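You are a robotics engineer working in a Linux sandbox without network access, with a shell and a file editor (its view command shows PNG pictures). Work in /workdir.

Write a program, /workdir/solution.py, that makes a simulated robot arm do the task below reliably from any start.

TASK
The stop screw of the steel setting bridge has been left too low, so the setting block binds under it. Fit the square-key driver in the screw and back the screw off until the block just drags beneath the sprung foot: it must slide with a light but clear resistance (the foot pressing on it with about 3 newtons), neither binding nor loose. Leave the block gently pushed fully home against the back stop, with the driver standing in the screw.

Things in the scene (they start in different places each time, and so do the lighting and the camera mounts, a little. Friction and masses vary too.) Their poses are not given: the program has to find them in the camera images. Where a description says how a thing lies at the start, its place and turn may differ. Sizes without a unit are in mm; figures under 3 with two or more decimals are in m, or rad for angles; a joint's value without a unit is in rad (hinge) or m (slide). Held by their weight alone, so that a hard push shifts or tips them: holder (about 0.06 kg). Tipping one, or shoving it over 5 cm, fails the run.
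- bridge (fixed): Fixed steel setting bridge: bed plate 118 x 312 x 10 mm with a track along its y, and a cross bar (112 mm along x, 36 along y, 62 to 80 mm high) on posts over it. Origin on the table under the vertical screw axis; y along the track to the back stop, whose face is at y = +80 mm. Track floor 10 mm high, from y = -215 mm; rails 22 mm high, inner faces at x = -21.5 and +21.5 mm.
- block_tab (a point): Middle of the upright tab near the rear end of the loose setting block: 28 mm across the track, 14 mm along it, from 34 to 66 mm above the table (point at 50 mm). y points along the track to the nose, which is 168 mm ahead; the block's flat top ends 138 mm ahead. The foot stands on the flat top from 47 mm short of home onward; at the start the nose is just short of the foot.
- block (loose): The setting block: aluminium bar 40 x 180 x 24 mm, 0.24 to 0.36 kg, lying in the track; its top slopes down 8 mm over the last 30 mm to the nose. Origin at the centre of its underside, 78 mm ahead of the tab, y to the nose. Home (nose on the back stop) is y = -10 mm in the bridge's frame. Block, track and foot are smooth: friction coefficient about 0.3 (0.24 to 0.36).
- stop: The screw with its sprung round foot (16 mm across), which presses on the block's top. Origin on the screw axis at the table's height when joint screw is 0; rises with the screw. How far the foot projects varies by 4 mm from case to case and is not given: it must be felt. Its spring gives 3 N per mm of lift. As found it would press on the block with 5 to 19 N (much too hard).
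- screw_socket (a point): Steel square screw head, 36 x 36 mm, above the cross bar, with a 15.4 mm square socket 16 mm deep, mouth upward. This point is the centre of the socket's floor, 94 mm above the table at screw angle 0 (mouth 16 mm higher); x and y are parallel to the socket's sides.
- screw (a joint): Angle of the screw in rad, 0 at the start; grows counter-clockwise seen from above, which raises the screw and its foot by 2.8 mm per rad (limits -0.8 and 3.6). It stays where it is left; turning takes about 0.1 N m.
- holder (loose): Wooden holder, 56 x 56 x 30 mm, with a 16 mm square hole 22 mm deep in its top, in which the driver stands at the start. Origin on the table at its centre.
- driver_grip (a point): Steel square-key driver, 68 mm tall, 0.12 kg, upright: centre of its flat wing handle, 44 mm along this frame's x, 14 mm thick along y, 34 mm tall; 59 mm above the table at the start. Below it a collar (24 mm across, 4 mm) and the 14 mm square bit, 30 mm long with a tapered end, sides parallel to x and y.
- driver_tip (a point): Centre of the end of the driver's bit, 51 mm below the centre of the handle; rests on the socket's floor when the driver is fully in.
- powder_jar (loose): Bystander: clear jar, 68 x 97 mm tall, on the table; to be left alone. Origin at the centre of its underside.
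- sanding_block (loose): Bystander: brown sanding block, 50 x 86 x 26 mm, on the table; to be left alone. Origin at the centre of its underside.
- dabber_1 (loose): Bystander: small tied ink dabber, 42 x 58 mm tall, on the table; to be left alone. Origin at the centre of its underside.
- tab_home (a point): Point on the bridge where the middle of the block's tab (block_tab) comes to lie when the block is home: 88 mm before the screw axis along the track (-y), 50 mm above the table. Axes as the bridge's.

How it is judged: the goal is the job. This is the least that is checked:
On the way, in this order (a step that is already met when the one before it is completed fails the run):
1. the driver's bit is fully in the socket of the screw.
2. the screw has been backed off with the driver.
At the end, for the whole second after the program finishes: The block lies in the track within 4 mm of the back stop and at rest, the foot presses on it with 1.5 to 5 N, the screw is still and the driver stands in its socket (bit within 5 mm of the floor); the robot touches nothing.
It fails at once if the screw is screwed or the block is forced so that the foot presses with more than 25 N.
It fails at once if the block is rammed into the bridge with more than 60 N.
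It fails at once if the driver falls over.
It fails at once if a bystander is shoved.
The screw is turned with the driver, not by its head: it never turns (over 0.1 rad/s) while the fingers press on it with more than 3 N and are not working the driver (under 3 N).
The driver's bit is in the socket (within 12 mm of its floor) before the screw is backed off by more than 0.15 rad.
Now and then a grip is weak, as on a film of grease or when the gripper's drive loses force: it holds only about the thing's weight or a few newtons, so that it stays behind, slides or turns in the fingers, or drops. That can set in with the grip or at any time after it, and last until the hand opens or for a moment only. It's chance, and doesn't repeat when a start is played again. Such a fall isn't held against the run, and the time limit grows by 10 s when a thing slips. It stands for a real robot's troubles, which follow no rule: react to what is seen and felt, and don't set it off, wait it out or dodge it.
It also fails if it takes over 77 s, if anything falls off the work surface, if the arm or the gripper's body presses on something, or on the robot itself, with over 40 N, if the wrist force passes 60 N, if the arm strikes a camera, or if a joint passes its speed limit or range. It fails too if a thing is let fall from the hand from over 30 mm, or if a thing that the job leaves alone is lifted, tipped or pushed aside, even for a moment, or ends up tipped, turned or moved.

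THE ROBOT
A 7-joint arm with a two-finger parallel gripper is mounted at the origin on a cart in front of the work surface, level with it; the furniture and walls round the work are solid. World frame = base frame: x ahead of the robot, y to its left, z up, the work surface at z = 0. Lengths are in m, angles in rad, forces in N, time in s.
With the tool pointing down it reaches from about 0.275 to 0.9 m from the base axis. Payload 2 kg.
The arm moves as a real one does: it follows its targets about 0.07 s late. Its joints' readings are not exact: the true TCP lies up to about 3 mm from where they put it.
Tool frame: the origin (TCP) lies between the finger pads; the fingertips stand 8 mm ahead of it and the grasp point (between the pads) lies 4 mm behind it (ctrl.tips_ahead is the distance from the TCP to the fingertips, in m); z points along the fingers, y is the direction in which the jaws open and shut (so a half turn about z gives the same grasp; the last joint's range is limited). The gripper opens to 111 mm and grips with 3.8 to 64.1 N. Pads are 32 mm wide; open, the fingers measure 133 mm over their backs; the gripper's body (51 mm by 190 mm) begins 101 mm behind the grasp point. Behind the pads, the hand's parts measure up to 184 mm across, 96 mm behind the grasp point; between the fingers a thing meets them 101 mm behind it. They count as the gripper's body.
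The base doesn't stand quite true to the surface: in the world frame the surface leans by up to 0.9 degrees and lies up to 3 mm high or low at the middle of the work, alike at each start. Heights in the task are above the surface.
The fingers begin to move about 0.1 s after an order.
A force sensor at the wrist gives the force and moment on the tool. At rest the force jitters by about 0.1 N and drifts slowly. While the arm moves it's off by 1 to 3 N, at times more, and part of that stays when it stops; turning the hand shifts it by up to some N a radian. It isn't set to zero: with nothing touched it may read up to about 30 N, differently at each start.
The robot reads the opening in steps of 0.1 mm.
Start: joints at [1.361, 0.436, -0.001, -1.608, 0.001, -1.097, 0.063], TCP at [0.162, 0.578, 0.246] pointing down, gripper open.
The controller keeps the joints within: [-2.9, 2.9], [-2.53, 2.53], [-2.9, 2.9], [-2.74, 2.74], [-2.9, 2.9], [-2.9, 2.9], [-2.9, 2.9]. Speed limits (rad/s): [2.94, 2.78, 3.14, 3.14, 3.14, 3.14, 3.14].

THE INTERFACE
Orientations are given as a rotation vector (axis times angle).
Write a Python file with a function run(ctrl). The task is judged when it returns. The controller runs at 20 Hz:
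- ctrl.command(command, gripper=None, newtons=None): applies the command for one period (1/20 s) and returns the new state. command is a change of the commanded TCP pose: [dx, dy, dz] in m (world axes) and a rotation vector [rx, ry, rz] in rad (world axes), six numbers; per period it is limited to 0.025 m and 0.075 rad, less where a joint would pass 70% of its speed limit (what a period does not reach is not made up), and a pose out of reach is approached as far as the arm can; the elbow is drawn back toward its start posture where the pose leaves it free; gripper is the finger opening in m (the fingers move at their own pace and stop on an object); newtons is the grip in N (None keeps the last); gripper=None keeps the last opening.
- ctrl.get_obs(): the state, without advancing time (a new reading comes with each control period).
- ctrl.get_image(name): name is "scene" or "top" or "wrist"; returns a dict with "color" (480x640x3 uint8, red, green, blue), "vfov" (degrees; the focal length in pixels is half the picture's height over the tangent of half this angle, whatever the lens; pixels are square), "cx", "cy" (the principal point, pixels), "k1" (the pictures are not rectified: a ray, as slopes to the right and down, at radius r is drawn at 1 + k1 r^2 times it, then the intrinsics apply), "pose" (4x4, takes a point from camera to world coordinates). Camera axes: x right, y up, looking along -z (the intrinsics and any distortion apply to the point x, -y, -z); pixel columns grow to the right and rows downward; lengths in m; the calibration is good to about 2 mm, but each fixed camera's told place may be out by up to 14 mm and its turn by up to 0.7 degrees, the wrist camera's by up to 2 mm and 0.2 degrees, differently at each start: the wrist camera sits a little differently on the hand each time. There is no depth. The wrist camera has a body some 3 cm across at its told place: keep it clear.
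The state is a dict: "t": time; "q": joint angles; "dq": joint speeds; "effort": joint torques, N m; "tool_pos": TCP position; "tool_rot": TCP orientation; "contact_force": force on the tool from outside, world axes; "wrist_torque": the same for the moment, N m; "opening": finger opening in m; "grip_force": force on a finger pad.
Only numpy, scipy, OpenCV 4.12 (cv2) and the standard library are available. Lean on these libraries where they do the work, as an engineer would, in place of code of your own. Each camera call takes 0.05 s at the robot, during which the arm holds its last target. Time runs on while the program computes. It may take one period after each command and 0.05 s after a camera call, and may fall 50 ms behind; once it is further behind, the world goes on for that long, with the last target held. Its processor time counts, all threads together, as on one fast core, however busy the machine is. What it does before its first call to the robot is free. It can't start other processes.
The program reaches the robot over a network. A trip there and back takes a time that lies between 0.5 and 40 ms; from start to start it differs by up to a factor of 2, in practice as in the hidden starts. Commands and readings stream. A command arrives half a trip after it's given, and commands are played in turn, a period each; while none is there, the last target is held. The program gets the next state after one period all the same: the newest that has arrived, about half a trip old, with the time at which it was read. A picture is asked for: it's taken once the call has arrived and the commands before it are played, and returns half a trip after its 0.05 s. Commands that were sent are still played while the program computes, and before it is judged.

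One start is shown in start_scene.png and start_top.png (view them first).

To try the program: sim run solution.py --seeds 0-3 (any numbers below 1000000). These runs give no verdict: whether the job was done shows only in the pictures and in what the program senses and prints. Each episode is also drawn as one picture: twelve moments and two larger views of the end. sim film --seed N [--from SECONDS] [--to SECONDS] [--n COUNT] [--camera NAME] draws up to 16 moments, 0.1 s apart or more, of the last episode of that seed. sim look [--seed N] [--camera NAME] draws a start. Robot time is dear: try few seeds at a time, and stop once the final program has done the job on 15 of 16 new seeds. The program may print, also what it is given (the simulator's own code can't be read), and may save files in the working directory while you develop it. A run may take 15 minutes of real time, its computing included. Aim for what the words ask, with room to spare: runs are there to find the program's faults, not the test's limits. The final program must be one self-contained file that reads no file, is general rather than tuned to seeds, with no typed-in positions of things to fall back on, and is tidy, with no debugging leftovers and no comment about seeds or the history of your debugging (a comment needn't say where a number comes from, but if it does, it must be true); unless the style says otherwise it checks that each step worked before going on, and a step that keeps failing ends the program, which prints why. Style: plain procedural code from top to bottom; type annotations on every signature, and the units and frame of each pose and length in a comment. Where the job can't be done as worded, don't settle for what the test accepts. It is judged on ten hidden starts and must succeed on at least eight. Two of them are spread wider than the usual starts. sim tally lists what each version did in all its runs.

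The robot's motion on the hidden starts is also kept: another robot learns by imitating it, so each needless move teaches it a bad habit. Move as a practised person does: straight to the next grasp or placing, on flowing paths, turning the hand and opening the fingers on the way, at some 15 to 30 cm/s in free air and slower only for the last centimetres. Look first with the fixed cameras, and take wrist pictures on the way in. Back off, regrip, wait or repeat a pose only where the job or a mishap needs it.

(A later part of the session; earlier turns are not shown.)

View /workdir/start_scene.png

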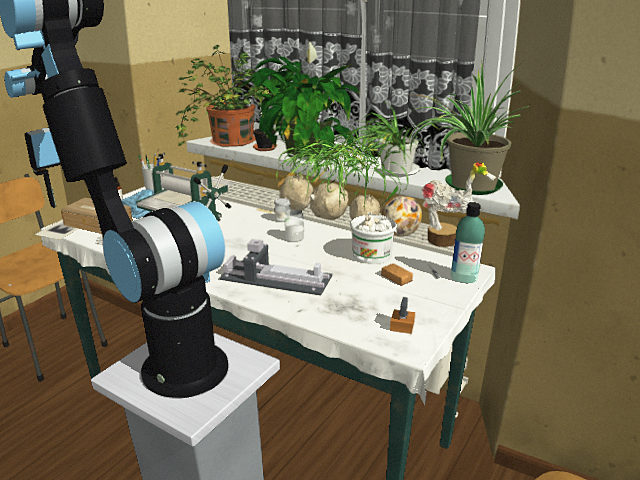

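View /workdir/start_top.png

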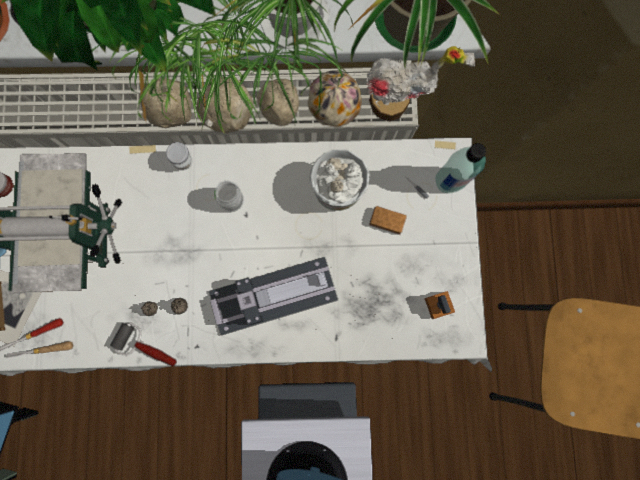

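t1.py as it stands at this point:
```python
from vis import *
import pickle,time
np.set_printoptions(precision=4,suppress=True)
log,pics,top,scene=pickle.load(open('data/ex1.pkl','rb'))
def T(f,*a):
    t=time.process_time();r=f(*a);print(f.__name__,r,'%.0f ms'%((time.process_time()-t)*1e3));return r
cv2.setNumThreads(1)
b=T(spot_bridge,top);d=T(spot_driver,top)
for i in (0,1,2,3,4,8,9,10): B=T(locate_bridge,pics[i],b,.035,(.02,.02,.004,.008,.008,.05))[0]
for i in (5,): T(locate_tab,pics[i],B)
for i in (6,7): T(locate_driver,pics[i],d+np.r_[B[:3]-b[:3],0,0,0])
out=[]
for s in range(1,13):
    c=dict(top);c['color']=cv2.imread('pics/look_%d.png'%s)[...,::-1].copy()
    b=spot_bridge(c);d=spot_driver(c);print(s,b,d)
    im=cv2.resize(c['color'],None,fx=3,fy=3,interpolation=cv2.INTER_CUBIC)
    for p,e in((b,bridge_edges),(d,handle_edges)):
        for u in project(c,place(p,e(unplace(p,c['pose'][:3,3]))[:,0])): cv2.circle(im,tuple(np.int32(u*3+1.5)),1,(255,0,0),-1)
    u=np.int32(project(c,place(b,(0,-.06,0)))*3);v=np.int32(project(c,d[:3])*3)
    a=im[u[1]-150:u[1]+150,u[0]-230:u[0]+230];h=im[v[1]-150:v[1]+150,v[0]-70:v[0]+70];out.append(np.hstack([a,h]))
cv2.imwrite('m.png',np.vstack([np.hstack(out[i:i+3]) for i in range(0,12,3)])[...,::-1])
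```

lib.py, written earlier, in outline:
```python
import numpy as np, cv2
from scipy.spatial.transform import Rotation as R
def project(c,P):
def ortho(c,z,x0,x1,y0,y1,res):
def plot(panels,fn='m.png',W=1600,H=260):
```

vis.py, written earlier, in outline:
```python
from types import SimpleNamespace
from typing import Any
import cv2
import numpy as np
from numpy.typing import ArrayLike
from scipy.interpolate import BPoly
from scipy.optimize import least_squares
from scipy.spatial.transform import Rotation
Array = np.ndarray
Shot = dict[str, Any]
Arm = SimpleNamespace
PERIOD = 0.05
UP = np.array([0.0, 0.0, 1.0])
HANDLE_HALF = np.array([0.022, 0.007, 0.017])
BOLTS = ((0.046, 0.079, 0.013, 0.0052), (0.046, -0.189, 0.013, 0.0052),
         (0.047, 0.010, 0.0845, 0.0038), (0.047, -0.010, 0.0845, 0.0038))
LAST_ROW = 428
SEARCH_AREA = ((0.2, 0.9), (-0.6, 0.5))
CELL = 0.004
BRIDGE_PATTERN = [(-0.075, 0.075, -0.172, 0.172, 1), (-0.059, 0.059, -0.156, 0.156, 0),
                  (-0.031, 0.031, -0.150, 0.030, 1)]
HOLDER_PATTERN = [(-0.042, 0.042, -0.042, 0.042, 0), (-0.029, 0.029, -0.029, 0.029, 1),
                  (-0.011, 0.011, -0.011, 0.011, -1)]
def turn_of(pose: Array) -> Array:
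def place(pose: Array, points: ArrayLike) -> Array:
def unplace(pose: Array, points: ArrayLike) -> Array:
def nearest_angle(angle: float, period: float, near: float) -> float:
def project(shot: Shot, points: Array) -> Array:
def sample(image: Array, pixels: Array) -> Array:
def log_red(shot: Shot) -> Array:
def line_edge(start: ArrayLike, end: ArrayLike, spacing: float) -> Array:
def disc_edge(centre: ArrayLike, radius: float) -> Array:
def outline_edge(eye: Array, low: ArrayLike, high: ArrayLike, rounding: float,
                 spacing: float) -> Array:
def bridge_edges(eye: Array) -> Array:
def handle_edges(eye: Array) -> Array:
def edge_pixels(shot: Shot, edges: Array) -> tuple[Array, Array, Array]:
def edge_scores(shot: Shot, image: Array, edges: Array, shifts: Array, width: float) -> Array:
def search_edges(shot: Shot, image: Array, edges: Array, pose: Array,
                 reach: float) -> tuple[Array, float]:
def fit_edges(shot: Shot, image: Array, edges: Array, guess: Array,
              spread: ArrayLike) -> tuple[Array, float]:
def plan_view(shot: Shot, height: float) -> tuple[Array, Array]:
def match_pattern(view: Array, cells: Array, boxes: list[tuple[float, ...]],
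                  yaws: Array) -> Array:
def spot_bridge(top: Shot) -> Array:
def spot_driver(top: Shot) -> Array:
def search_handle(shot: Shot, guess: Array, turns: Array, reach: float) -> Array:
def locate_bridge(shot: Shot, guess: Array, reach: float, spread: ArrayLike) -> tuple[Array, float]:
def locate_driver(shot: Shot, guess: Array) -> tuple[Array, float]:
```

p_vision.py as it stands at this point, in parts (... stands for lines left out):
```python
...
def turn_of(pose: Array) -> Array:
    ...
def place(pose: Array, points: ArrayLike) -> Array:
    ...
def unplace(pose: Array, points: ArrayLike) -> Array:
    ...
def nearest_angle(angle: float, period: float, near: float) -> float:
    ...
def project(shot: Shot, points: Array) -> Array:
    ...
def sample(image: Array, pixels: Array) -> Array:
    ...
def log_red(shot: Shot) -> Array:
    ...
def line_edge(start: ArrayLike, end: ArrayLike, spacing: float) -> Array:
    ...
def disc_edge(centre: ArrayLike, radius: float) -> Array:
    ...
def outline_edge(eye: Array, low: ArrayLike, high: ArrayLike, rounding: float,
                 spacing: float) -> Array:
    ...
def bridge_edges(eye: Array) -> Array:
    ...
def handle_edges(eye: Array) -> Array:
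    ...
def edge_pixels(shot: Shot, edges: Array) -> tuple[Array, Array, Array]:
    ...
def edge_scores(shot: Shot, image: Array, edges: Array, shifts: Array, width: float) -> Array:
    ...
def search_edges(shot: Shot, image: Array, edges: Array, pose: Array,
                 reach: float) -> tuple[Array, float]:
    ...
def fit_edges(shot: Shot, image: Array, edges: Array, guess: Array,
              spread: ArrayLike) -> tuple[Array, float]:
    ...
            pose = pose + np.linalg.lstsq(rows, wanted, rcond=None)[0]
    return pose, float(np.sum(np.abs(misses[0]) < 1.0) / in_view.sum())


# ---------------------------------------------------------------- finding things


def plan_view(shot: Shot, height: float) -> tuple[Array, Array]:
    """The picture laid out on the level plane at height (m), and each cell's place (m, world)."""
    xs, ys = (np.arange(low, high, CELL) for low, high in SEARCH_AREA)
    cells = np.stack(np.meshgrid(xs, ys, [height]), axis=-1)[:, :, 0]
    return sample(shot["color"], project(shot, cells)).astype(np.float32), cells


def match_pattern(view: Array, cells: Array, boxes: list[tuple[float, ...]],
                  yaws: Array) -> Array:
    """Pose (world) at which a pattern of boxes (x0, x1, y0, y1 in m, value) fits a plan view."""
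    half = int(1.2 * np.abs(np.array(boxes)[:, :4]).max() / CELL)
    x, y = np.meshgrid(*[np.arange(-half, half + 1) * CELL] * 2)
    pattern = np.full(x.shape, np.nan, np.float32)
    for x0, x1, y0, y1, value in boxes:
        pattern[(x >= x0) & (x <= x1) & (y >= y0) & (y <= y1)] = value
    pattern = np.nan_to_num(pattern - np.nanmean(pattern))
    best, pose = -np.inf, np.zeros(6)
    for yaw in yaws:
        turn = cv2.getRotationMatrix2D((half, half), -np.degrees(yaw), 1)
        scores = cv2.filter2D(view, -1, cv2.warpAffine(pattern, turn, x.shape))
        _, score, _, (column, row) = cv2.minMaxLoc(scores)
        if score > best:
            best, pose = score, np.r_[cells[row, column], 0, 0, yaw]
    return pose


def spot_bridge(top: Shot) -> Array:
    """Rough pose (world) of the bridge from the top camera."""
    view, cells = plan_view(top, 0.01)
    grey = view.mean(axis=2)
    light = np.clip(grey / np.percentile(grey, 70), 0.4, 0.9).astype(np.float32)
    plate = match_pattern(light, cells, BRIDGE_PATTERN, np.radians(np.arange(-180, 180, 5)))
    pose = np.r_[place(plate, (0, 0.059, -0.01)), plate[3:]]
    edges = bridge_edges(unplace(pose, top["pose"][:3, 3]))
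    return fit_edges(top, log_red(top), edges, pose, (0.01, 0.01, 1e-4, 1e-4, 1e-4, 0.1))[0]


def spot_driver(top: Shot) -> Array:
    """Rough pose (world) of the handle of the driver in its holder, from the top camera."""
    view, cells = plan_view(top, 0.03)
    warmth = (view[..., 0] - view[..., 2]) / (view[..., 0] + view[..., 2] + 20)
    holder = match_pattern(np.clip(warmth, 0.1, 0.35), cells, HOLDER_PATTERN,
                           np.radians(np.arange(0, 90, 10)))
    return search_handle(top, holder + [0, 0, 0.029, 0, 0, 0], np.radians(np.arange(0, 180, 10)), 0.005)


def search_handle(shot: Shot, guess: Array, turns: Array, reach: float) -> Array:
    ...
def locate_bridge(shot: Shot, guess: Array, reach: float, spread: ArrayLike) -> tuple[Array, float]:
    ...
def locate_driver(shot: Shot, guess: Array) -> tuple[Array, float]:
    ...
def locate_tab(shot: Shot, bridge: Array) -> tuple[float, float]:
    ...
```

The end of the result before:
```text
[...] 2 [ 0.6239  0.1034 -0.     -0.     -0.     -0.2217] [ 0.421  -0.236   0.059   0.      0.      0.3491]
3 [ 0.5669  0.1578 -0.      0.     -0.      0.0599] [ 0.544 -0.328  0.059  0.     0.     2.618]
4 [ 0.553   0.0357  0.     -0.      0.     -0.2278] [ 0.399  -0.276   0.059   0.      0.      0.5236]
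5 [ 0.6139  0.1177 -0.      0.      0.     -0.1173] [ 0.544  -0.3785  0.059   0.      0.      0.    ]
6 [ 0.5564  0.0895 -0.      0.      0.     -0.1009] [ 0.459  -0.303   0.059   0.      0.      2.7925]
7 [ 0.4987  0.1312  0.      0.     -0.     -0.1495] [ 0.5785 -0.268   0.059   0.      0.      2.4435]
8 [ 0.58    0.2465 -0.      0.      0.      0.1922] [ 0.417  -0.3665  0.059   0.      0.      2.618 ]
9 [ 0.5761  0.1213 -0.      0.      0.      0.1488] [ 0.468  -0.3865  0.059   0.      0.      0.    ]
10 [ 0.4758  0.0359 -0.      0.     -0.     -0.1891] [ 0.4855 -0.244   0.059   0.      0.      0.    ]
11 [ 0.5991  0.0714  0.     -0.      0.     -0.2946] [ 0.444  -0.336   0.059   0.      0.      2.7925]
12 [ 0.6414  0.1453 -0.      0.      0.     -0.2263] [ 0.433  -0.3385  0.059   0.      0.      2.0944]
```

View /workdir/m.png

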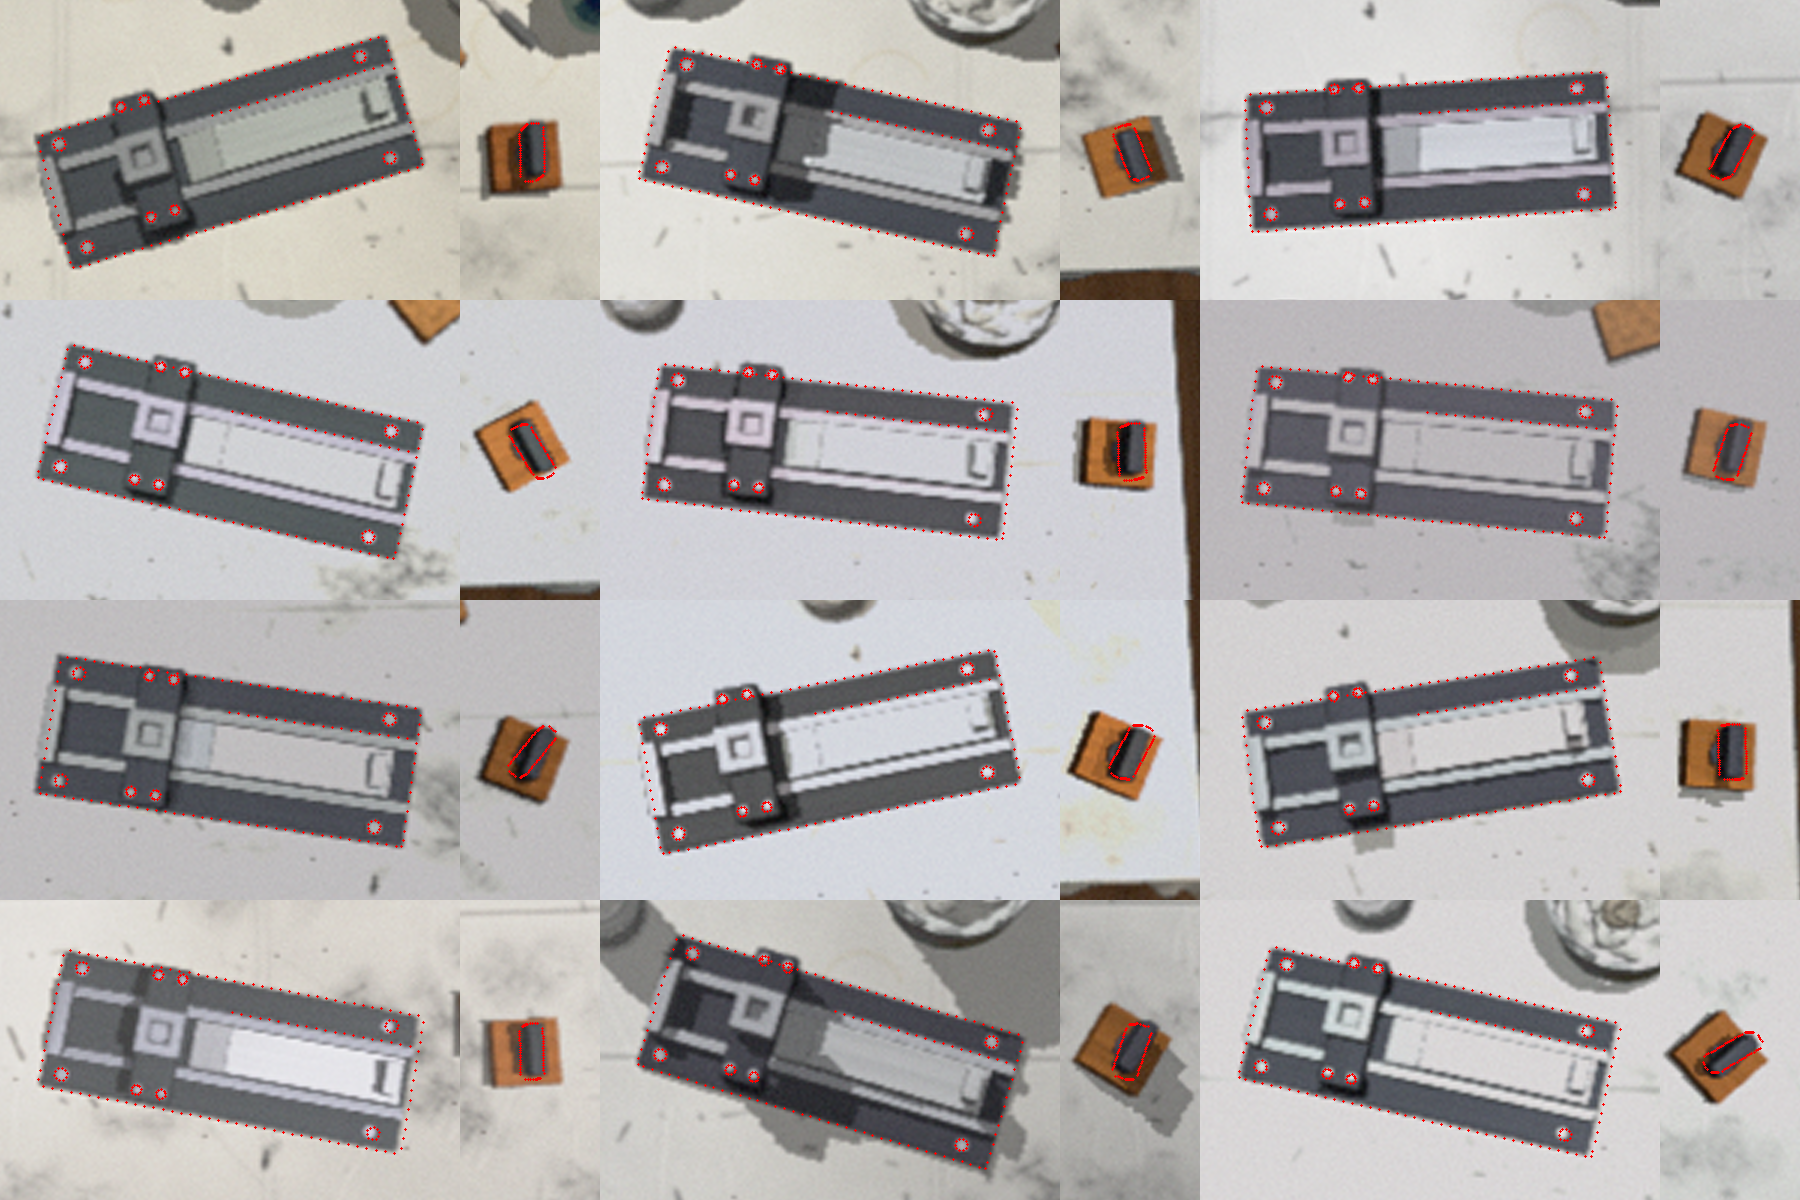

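```bash
cd /workdir; python3 - <<'E'
s=open('p_vision.py').read()
s=s.replace("def plan_view(shot: Shot, height: float)","def plan_view(shot: Shot, height: float, cell: float)").replace("np.arange(low, high, CELL)","np.arange(low, high, cell)")
s=s.replace("    half = int(1.2 * np.abs(np.array(boxes)[:, :4]).max() / CELL)","    cell = cells[0, 1, 0] - cells[0, 0, 0]\n    half = int(np.hypot(boxes[0][1], boxes[0][3]) / cell)").replace("* CELL]","* cell]")
s=s.replace("plan_view(top, 0.01)","plan_view(top, 0.01, 0.008)").replace("plan_view(top, 0.03)","plan_view(top, 0.03, 0.005)").replace("np.arange(-180, 180, 5)","np.arange(-180, 180, 6)").replace("(7, 4, 2)","(9, 6, 3, 2)")
open('p_vision.py','w').write(s)
E
cat > p_ex2.py <<'E'

def tool_turn(yaw):
    return Rotation.from_euler("xz", [np.pi, yaw])
def step(arm,pos,yaw,opening=None,newtons=None):
    arm.obs=arm.ctrl.command(np.r_[pos-arm.pos,0,0,yaw-arm.yaw],gripper=opening,newtons=newtons)
    arm.pos,arm.yaw=np.array(pos),yaw
def glide(arm,pts,yaw,speed=.28,opening=None):
    curve=BPoly(np.array([arm.pos,*pts])[:,None],[0,1])(np.linspace(0,1,100))
    L=np.r_[0,np.cumsum(np.linalg.norm(np.diff(curve,axis=0),axis=1))]
    T=max(L[-1]/speed+.4,abs(yaw-arm.yaw)/1.0,.4);n=int(T*20);y0=arm.yaw
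    t=(np.arange(n)+.5)/n*T;v=np.sin(np.pi/2*np.clip(np.minimum(t,T-t)/.45,0,1))**2;s=np.cumsum(v)/v.sum()
    for k in s: step(arm,np.array([np.interp(k*L[-1],L,c) for c in curve.T]),y0+(yaw-y0)*k,opening)
def hold(arm,n,**k):
    for i in range(n): step(arm,arm.pos,arm.yaw,**k)
def zero(arm,n=4):
    F=[]
    for i in range(n): hold(arm,1);F.append(arm.obs['contact_force'])
    return np.mean(F,0)
def run(ctrl):
    np.set_printoptions(precision=4,suppress=True)
    top=ctrl.get_image('top');o=ctrl.get_obs();m=Rotation.from_rotvec(o['tool_rot']).as_matrix()
    arm=Arm(ctrl=ctrl,obs=o,pos=o['tool_pos'].copy(),yaw=np.arctan2(m[1,0],m[0,0]))
    b=spot_bridge(top);d=spot_driver(top)
    glide(arm,[place(b,(0,-.1,.2))],b[5]+np.pi/2)
    sh=ctrl.get_image('wrist')
    B,q=locate_bridge(sh,b,.035,(.02,.02,.004,.008,.008,.05));tab,qt=locate_tab(sh,B);print(B,q,tab,qt)
    d[:2]+=B[:2]-b[:2];d[2]=place(B,unplace(B,d[:3])*[1,1,0])[2]+.059
    a=B[5]+np.pi/2;u=turn_of(B)[:,1]
    glide(arm,[place(B,(0,tab-.033,.12)),place(B,(0,tab-.033,.05))],a,opening=0)
    F0=zero(arm)
    while unplace(B,arm.pos)[1]<-.088-.023-.032:
        step(arm,arm.pos+u*.001,a)
        if (F0-arm.obs['contact_force'])@u>26:break
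    hold(arm,4)
    g=nearest_angle(d[5],np.pi,0)
    glide(arm,[arm.pos-u*.02,arm.pos-u*.02+.12*UP,d[:3]+.09*UP],g,opening=None)
    hold(arm,5,opening=.05)
    D,q=locate_driver(ctrl.get_image('wrist'),d);print(D,q);g=nearest_angle(D[5],np.pi,g)
    glide(arm,[D[:3]+.04*UP,D[:3]-.004*UP],g)
    hold(arm,3)
    hold(arm,12,opening=0,newtons=35)
    ctrl.get_image('wrist')
    glide(arm,[arm.pos+.04*UP],g)
    ctrl.get_image('wrist')
    ins=nearest_angle(B[5],np.pi/2,0)
    glide(arm,[arm.pos+.1*UP,place(B,(0,0,.24)),place(B,(0,0,.18))],ins)
    sh=ctrl.get_image('wrist');B2,q=locate_bridge(sh,B,.005,(.02,.02,.004,.008,.008,.05));print(B2,q)
    glide(arm,[place(B2,(0,0,.162))],ins);F0=zero(arm)
    for i in range(60):
        f=arm.obs['contact_force']-F0
        if f[2]>5:break
        step(arm,arm.pos+np.r_[np.clip(f[:2]*5e-5,-5e-4,5e-4),-.0007],ins)
    hold(arm,6);print(unplace(B2,arm.obs['tool_pos']));ctrl.get_image('wrist')
    for i in range(16): step(arm,arm.pos+UP*.0028*.04,arm.yaw+.04)
    hold(arm,6);ctrl.get_image('wrist')
    hold(arm,8,opening=.04)
    glide(arm,[arm.pos+.06*UP],arm.yaw);ctrl.get_image('wrist')
    y=-.088-.023-.032-.01
    glide(arm,[place(B,(0,y,.2)),place(B,(0,y,.05))],a,opening=0)
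    F0=zero(arm)
    for i in range(70):
        step(arm,arm.pos+u*.001,a)
        if (F0-arm.obs['contact_force'])@u>18:break
    hold(arm,4);print(unplace(B,arm.obs['tool_pos']))
    glide(arm,[arm.pos-u*.02,arm.pos-u*.02+.05*UP],a)
E
cat > p_log.py <<'E'

_run=run
class _P:
    def __init__(s,c): s.c=c;s.log=[];s.pics=[];s.cmd=np.zeros(6);s.tips_ahead=c.tips_ahead
    def command(s,cmd,gripper=None,newtons=None):
        o=s.c.command(cmd,gripper=gripper,newtons=newtons);s.cmd=s.cmd+cmd;d=dict(o);d['cmd']=s.cmd;s.log.append(d);return o
    def get_obs(s): return s.c.get_obs()
    def get_image(s,n):
        i=s.c.get_image(n);d=dict(i);d['obs']=s.c.get_obs();d['name']=n;s.pics.append(d);return i
def run(ctrl):
    import pickle,time
    p=_P(ctrl);fn='data/r%d.pkl'%(abs(ctrl.get_obs()['contact_force'][0])*1e4)
    try:_run(p)
    finally:
        pickle.dump((p.log,p.pics),open(fn,'wb'));print(fn)
E
cat p_head.py p_vision.py > vis.py;OMP_NUM_THREADS=1 python3 t1.py; cat p_head.py p_vision.py p_ex2.py p_log.py > ex2.py; sim run ex2.py --seeds 0-1
```

```text
spot_bridge [ 0.4529  0.0277  0.     -0.      0.     -0.3005] 371 ms
spot_driver [ 0.5325 -0.265   0.059   0.      0.      0.    ] 107 ms
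locate_bridge (array([ 0.4471,  0.0279,  0.0011,  0.0039,  0.012 , -0.2754]), 0.7095238095238096) 73 ms
locate_bridge (array([ 0.4471,  0.0278,  0.0018,  0.0027,  0.0118, -0.2748]), 0.7142857142857143) 17 ms
locate_bridge (array([ 0.4469,  0.0279,  0.0015,  0.0057,  0.0122, -0.2762]), 0.8141592920353983) 14 ms
locate_bridge (array([ 0.447 ,  0.0279,  0.0016,  0.0065,  0.0125, -0.2759]), 0.8053097345132744) 13 ms
locate_bridge (array([ 0.4469,  0.0277,  0.0014,  0.0057,  0.0101, -0.2771]), 0.88125) 14 ms
locate_bridge (array([ 0.4457,  0.0289,  0.0011,  0.0091,  0.0084, -0.275 ]), 0.7836538461538461) 14 ms
locate_bridge (array([ 0.4458,  0.0285,  0.0012,  0.0098,  0.009 , -0.275 ]), 0.7836538461538461) 17 ms
locate_bridge (array([ 0.4475,  0.0272,  0.0016,  0.0028,  0.0133, -0.2767]), 0.6942675159235668) 19 ms
locate_tab (-0.18349999999999997, 1.0) 2 ms
locate_driver (array([ 0.5332, -0.2634,  0.0605,  0.    ,  0.    ,  0.1654]), 0.7837837837837838) 19 ms
locate_driver (array([ 0.5332, -0.264 ,  0.0605,  0.    ,  0.    ,  0.1648]), 0.7432432432432432) 19 ms
1 [ 0.5971  0.2263  0.      0.     -0.      0.2843] [ 0.645  -0.2925  0.059   0.      0.      0.    ]
2 [ 0.6239  0.1035 -0.     -0.     -0.     -0.2215] [ 0.4175 -0.2375  0.059   0.      0.      0.5236]
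3 [ 0.5668  0.1578 -0.      0.     -0.      0.06  ] [ 0.5475 -0.33    0.059   0.      0.      2.618 ]
4 [ 0.553   0.0358  0.     -0.      0.     -0.2279] [ 0.4    -0.2775  0.059   0.      0.      0.5236]
5 [ 0.614   0.1177 -0.      0.      0.     -0.1178] [ 0.545  -0.3775  0.059   0.      0.      0.    ]
6 [ 0.5564  0.0895 -0.      0.      0.     -0.1012] [ 0.46   -0.3025  0.059   0.      0.      2.7925]
7 [ 0.4987  0.1312  0.      0.     -0.     -0.1498] [ 0.5775 -0.27    0.059   0.      0.      2.618 ]
8 [ 0.58    0.2465 -0.      0.      0.      0.1924] [ 0.415 -0.365  0.059  0.     0.     2.618]
9 [ 0.576   0.1214 -0.      0.      0.      0.1494] [ 0.4675 -0.385   0.059   0.      0.      0.    ]
10 [ 0.4758  0.0358 -0.      0.     -0.     -0.1889] [ 0.485  -0.2425  0.059   0.      0.      0.    ]
11 [ 0.5991  0.0714  0.     -0.      0.     -0.2947] [ 0.445  -0.3375  0.059   0.      0.      2.618 ]
12 [ 0.6412  0.1452 -0.      0.      0.     -0.2252] [ 0.43   -0.335   0.059   0.      0.      2.0944]
seed 0: ran (25.34 s, 0.29 s of it while the program computed)
  peaks (forces smoothed over 0.04 s; joint_speed as a share of its limit): {'wrist_N': 30.96, 'joint_speed': 0.57}
  printed:
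    [ 0.4469  0.0281  0.002   0.0068  0.0099 -0.2767] 0.9289617486338798 -0.19799999999999998 0.08964834362268448
    [ 0.5328 -0.2633  0.0581  0.      0.      0.1534] 0.8783783783783784
    [ 0.4458  0.0288  0.0013  0.0112  0.0106 -0.275 ] 0.7932692307692307
    [0.0011 0.0006 0.1436]
    [-0.0002 -0.1103  0.0508]
    data/r70221.pkl
seed 1: stopped at 4.08 s: the force at the wrist passed 60 N (4.08 s, 0.42 s of it while the program computed)
  peaks (forces smoothed over 0.04 s; joint_speed as a share of its limit): {'wrist_N': 79.01, 'joint_speed': 0.27}
  printed:
    [0.5648 0.2017 0.0021 0.0047 0.0076 0.2831] 0.9259259259259259 -0.16149999999999995 0.7072658538818359
    data/r21227.pkl
seed 0 drawn, picture: /workdir/pics/film_4_0.png
seed 1 drawn, picture: /workdir/pics/film_4_1.png
2 run
```

```bash
cd /workdir; python3 -c "
from lib import *
import pickle
log,pics=pickle.load(open('data/r70221.pkl','rb'));l2,p2=pickle.load(open('data/r21227.pkl','rb'))
im=[p['color'] for p in p2[1:2]+pics[1:]];im=[(255*(i/255)**.6).astype('u1') for i in im];print(len(im))
cv2.imwrite('m.png',np.vstack([np.hstack(im[i:i+3]) for i in (0,3,6)])[...,::-1])
g=lambda k:np.array([o[k] for o in log])
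t=g('t');F=g('contact_force');M=g('wrist_torque')
plot([('F',t,F-F[0]),('M',t,np.clip(M-M[0],-1,1)),('v',t,np.gradient(g('tool_pos'),axis=0)*20),('err',t,np.clip(g('tool_pos')-g('tool_pos')[0]-g('cmd')[:,:3],-.008,.008)*1000),('open',t,g('opening')),('gf',t,g('grip_force'))],'n.png')
"
```

View /workdir/m.png

View /workdir/n.png

```text
9
```

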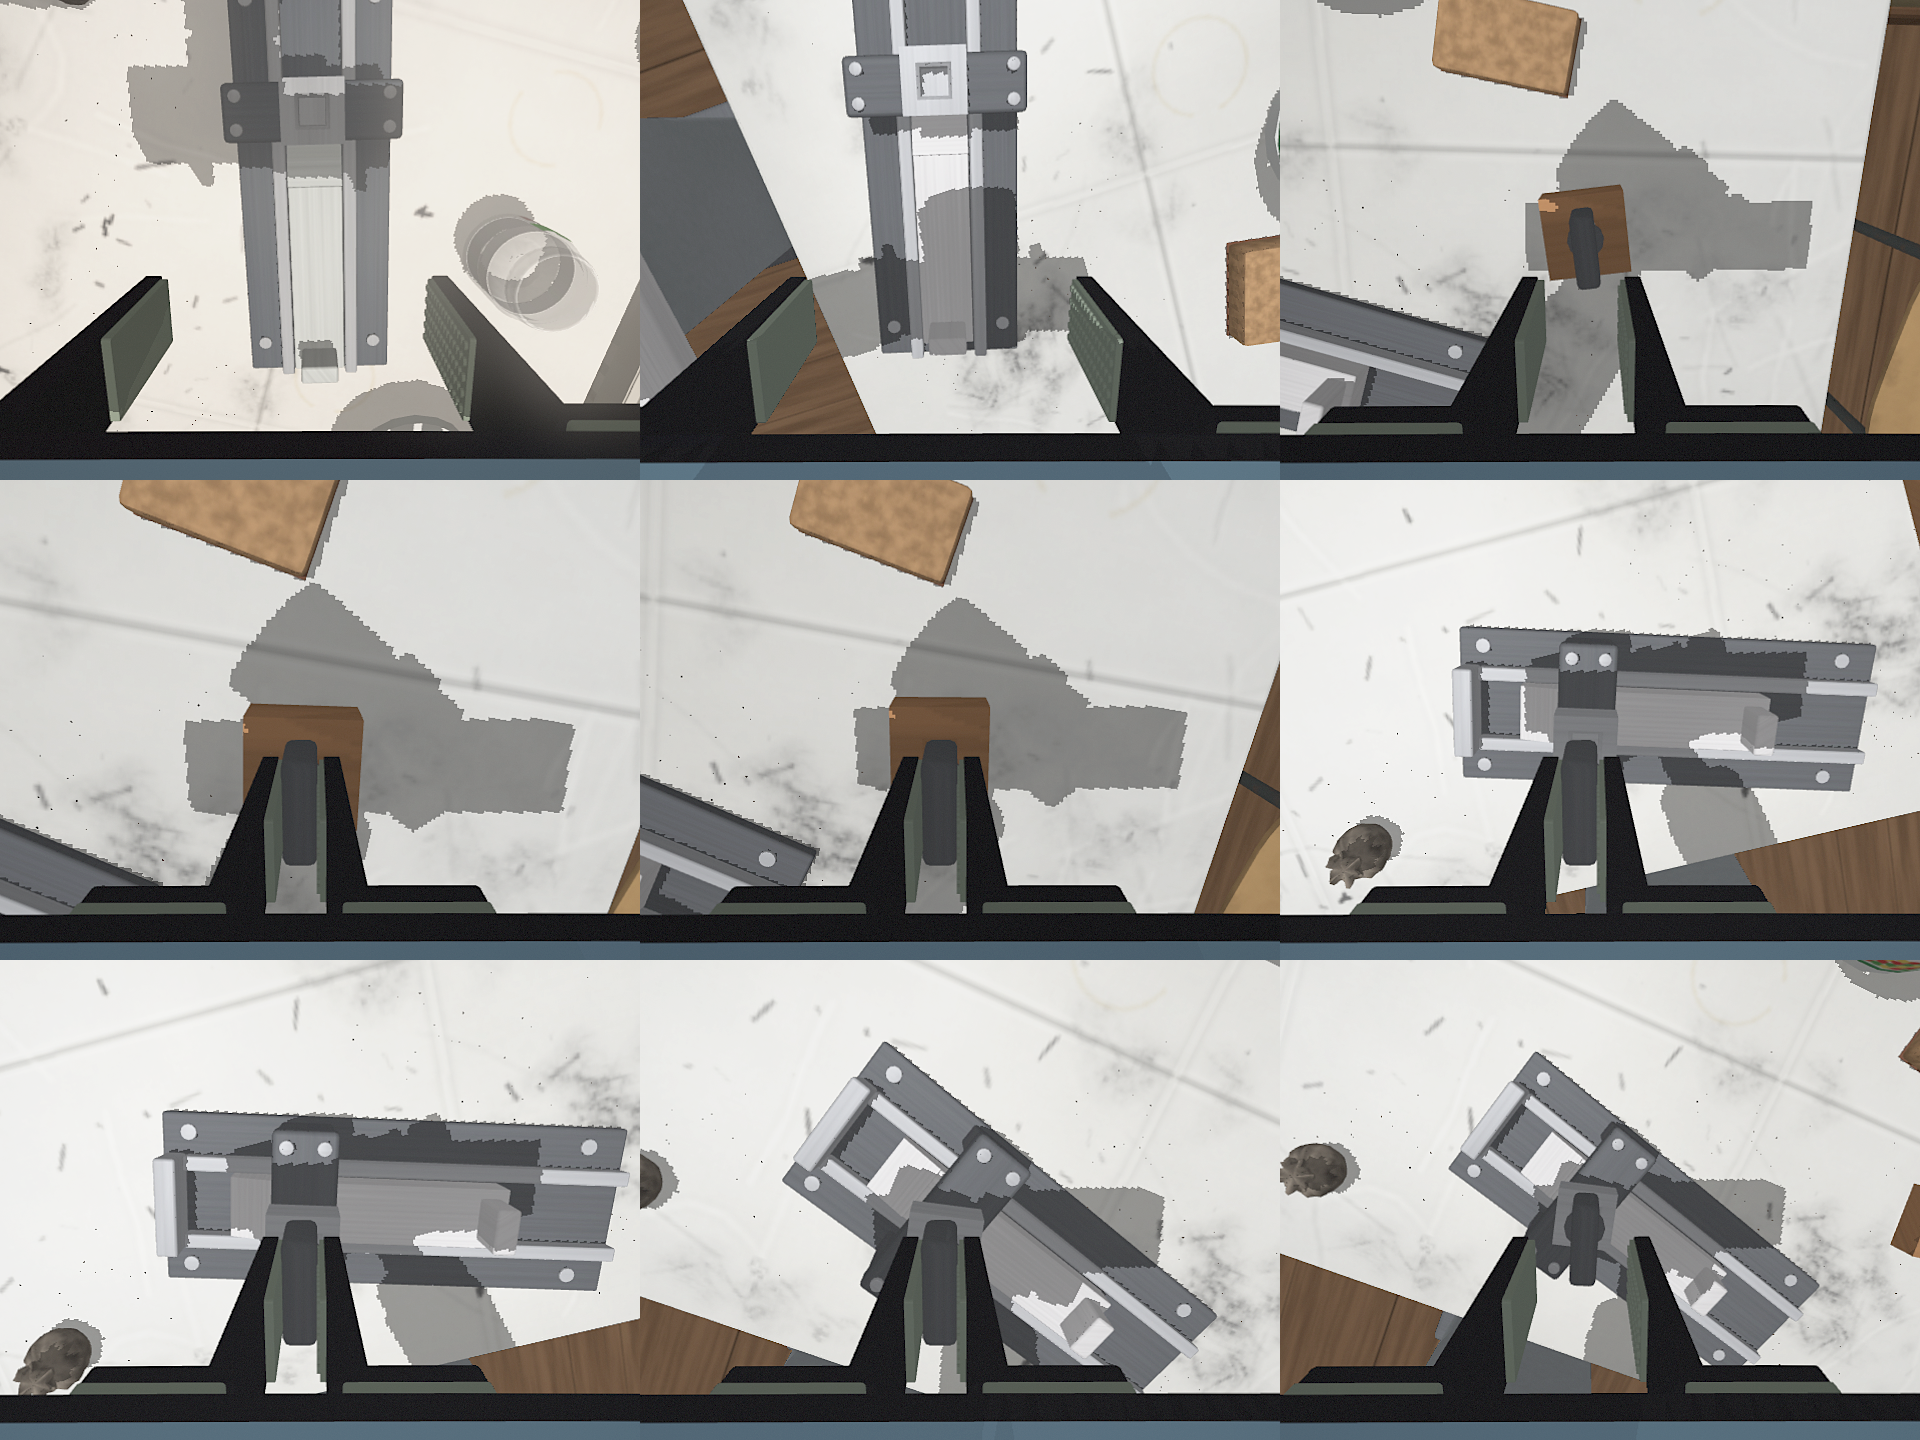

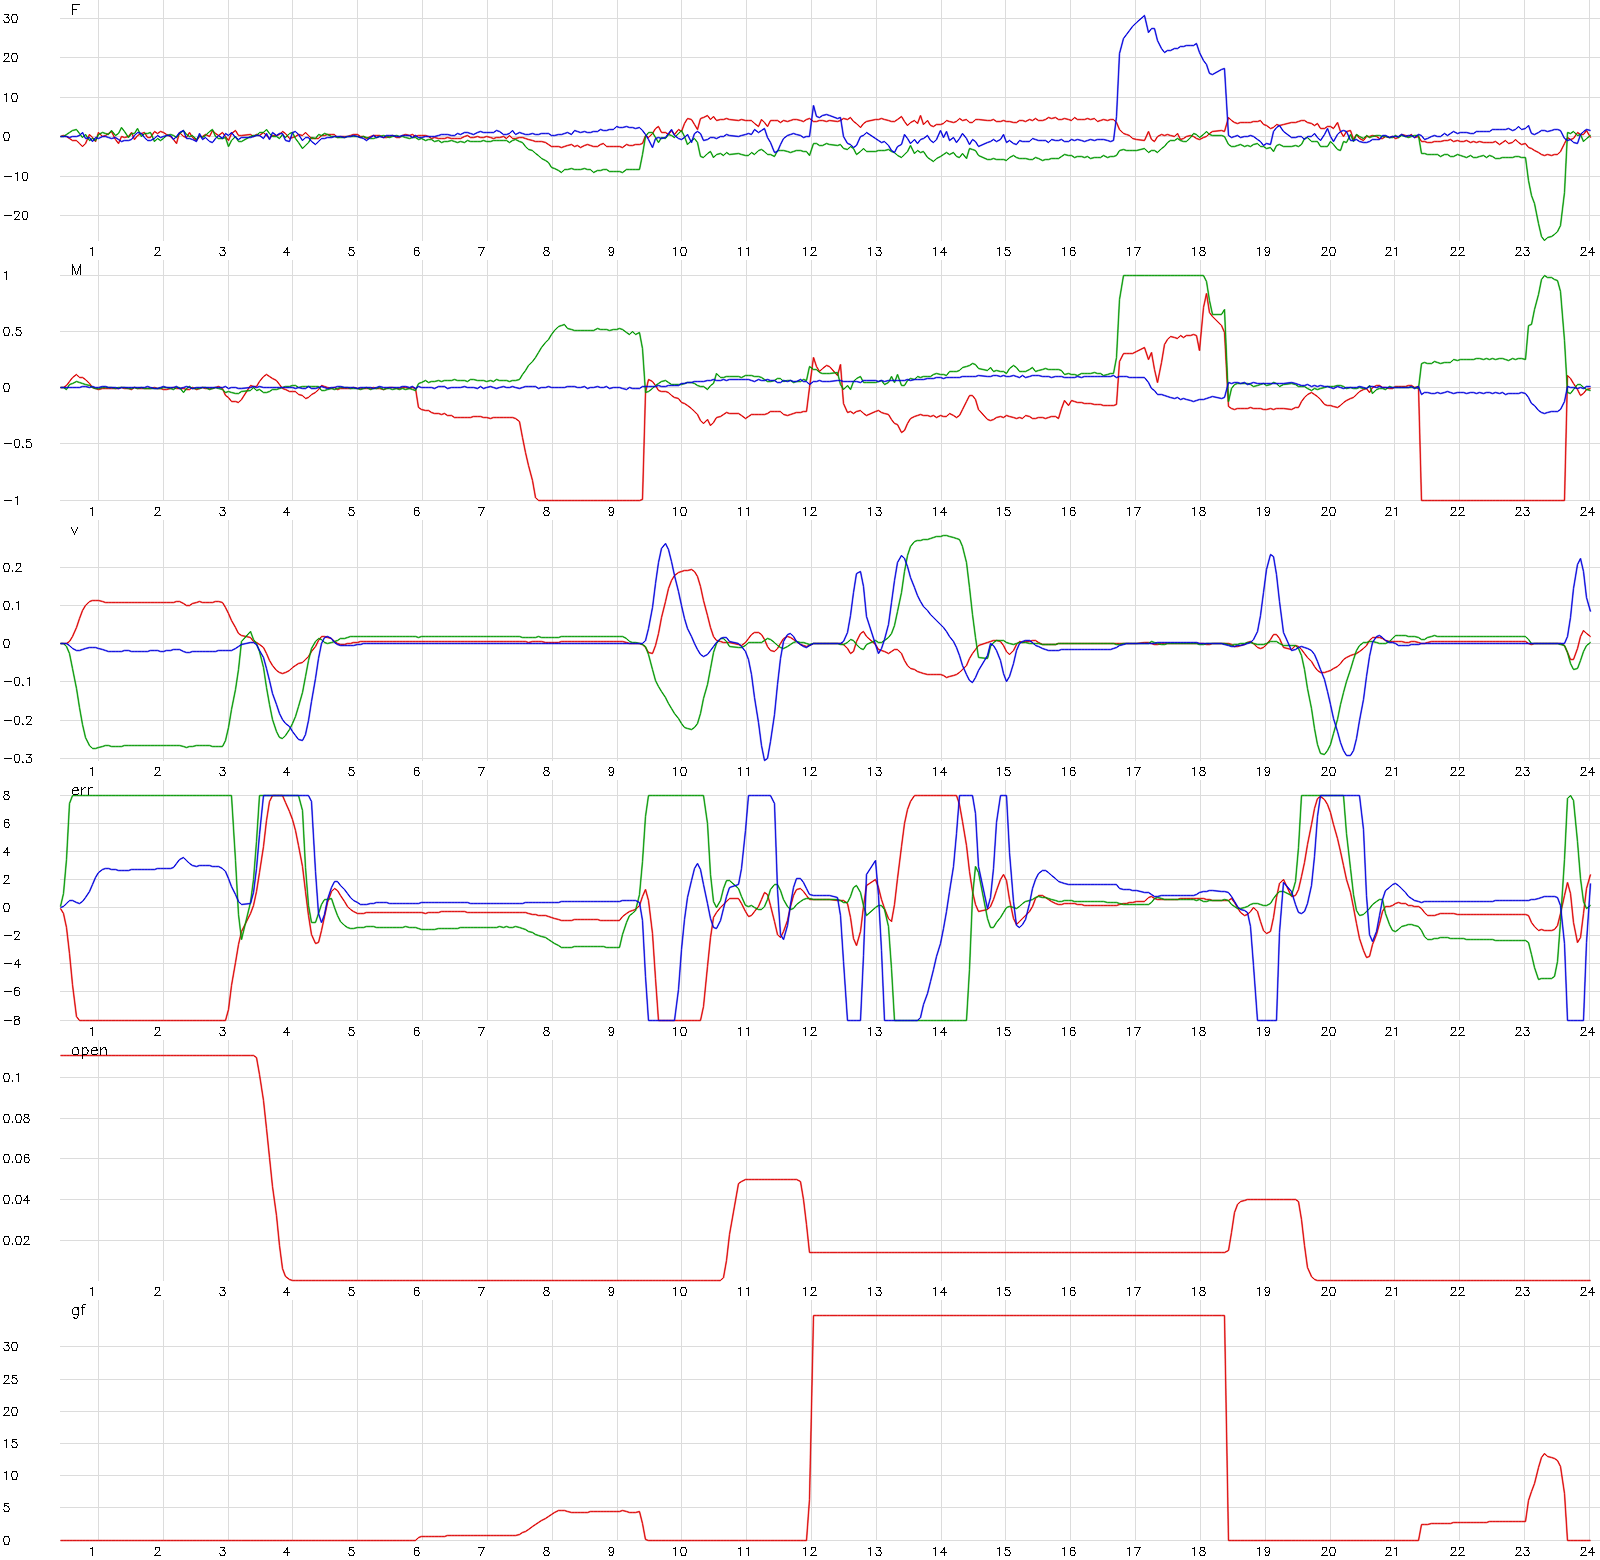

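```bash
cd /workdir; python3 -c "
from lib import *
import vis,pickle
log,pics=pickle.load(open('data/r70221.pkl','rb'))
g=lambda k:np.array([o[k] for o in log])
B=np.array([ 0.4469,0.0281,0.002,0.0068,0.0099,-0.2767]);Rb=vis.turn_of(B)
t=g('t');F=g('contact_force')@Rb;M=g('wrist_torque')@Rb;P=vis.unplace(B,g('tool_pos'))*1000
pn=[]
for a,b in((4.8,9.2),(20.9,23.1)):
    k=(t>a)&(t<b);f=F[k]-F[k][:6].mean(0);m=M[k]-M[k][:6].mean(0)
    pn.append(('-Fy, -Mx/.2, 2gf,Fz,Fx',P[k,1],np.c_[-f[:,1],-m[:,0]/.2,2*g('grip_force')[k],f[:,2],f[:,0]]))
k=(t>15.3)&(t<18.6)
pn.append(('F',t[k],F[k]-F[k][:6].mean(0)));pn.append(('Mz',t[k],M[k,2]));pn.append(('z',t[k],P[k,2]))
plot(pn,H=340)
print(g('grip_force')[(t>5.8)&(t<9)].round(3))
"
```

View /workdir/m.png

```text
[0.    0.    0.428 0.467 0.501 0.524 0.534 0.546 0.562 0.58  0.6   0.622
 0.638 0.659 0.664 0.664 0.662 0.66  0.663 0.66  0.659 0.66  0.666 0.659
 0.655 0.667 0.661 0.67  0.661 0.663 0.656 0.662 0.661 0.785 1.108 1.382
 1.7   2.024 2.359 2.706 3.041 3.351 3.666 3.981 4.295 4.562 4.627 4.639
 4.405 4.314 4.281 4.3   4.31  4.326 4.343 4.36  4.376 4.391 4.407 4.423
 4.439 4.455 4.471 4.487]
```

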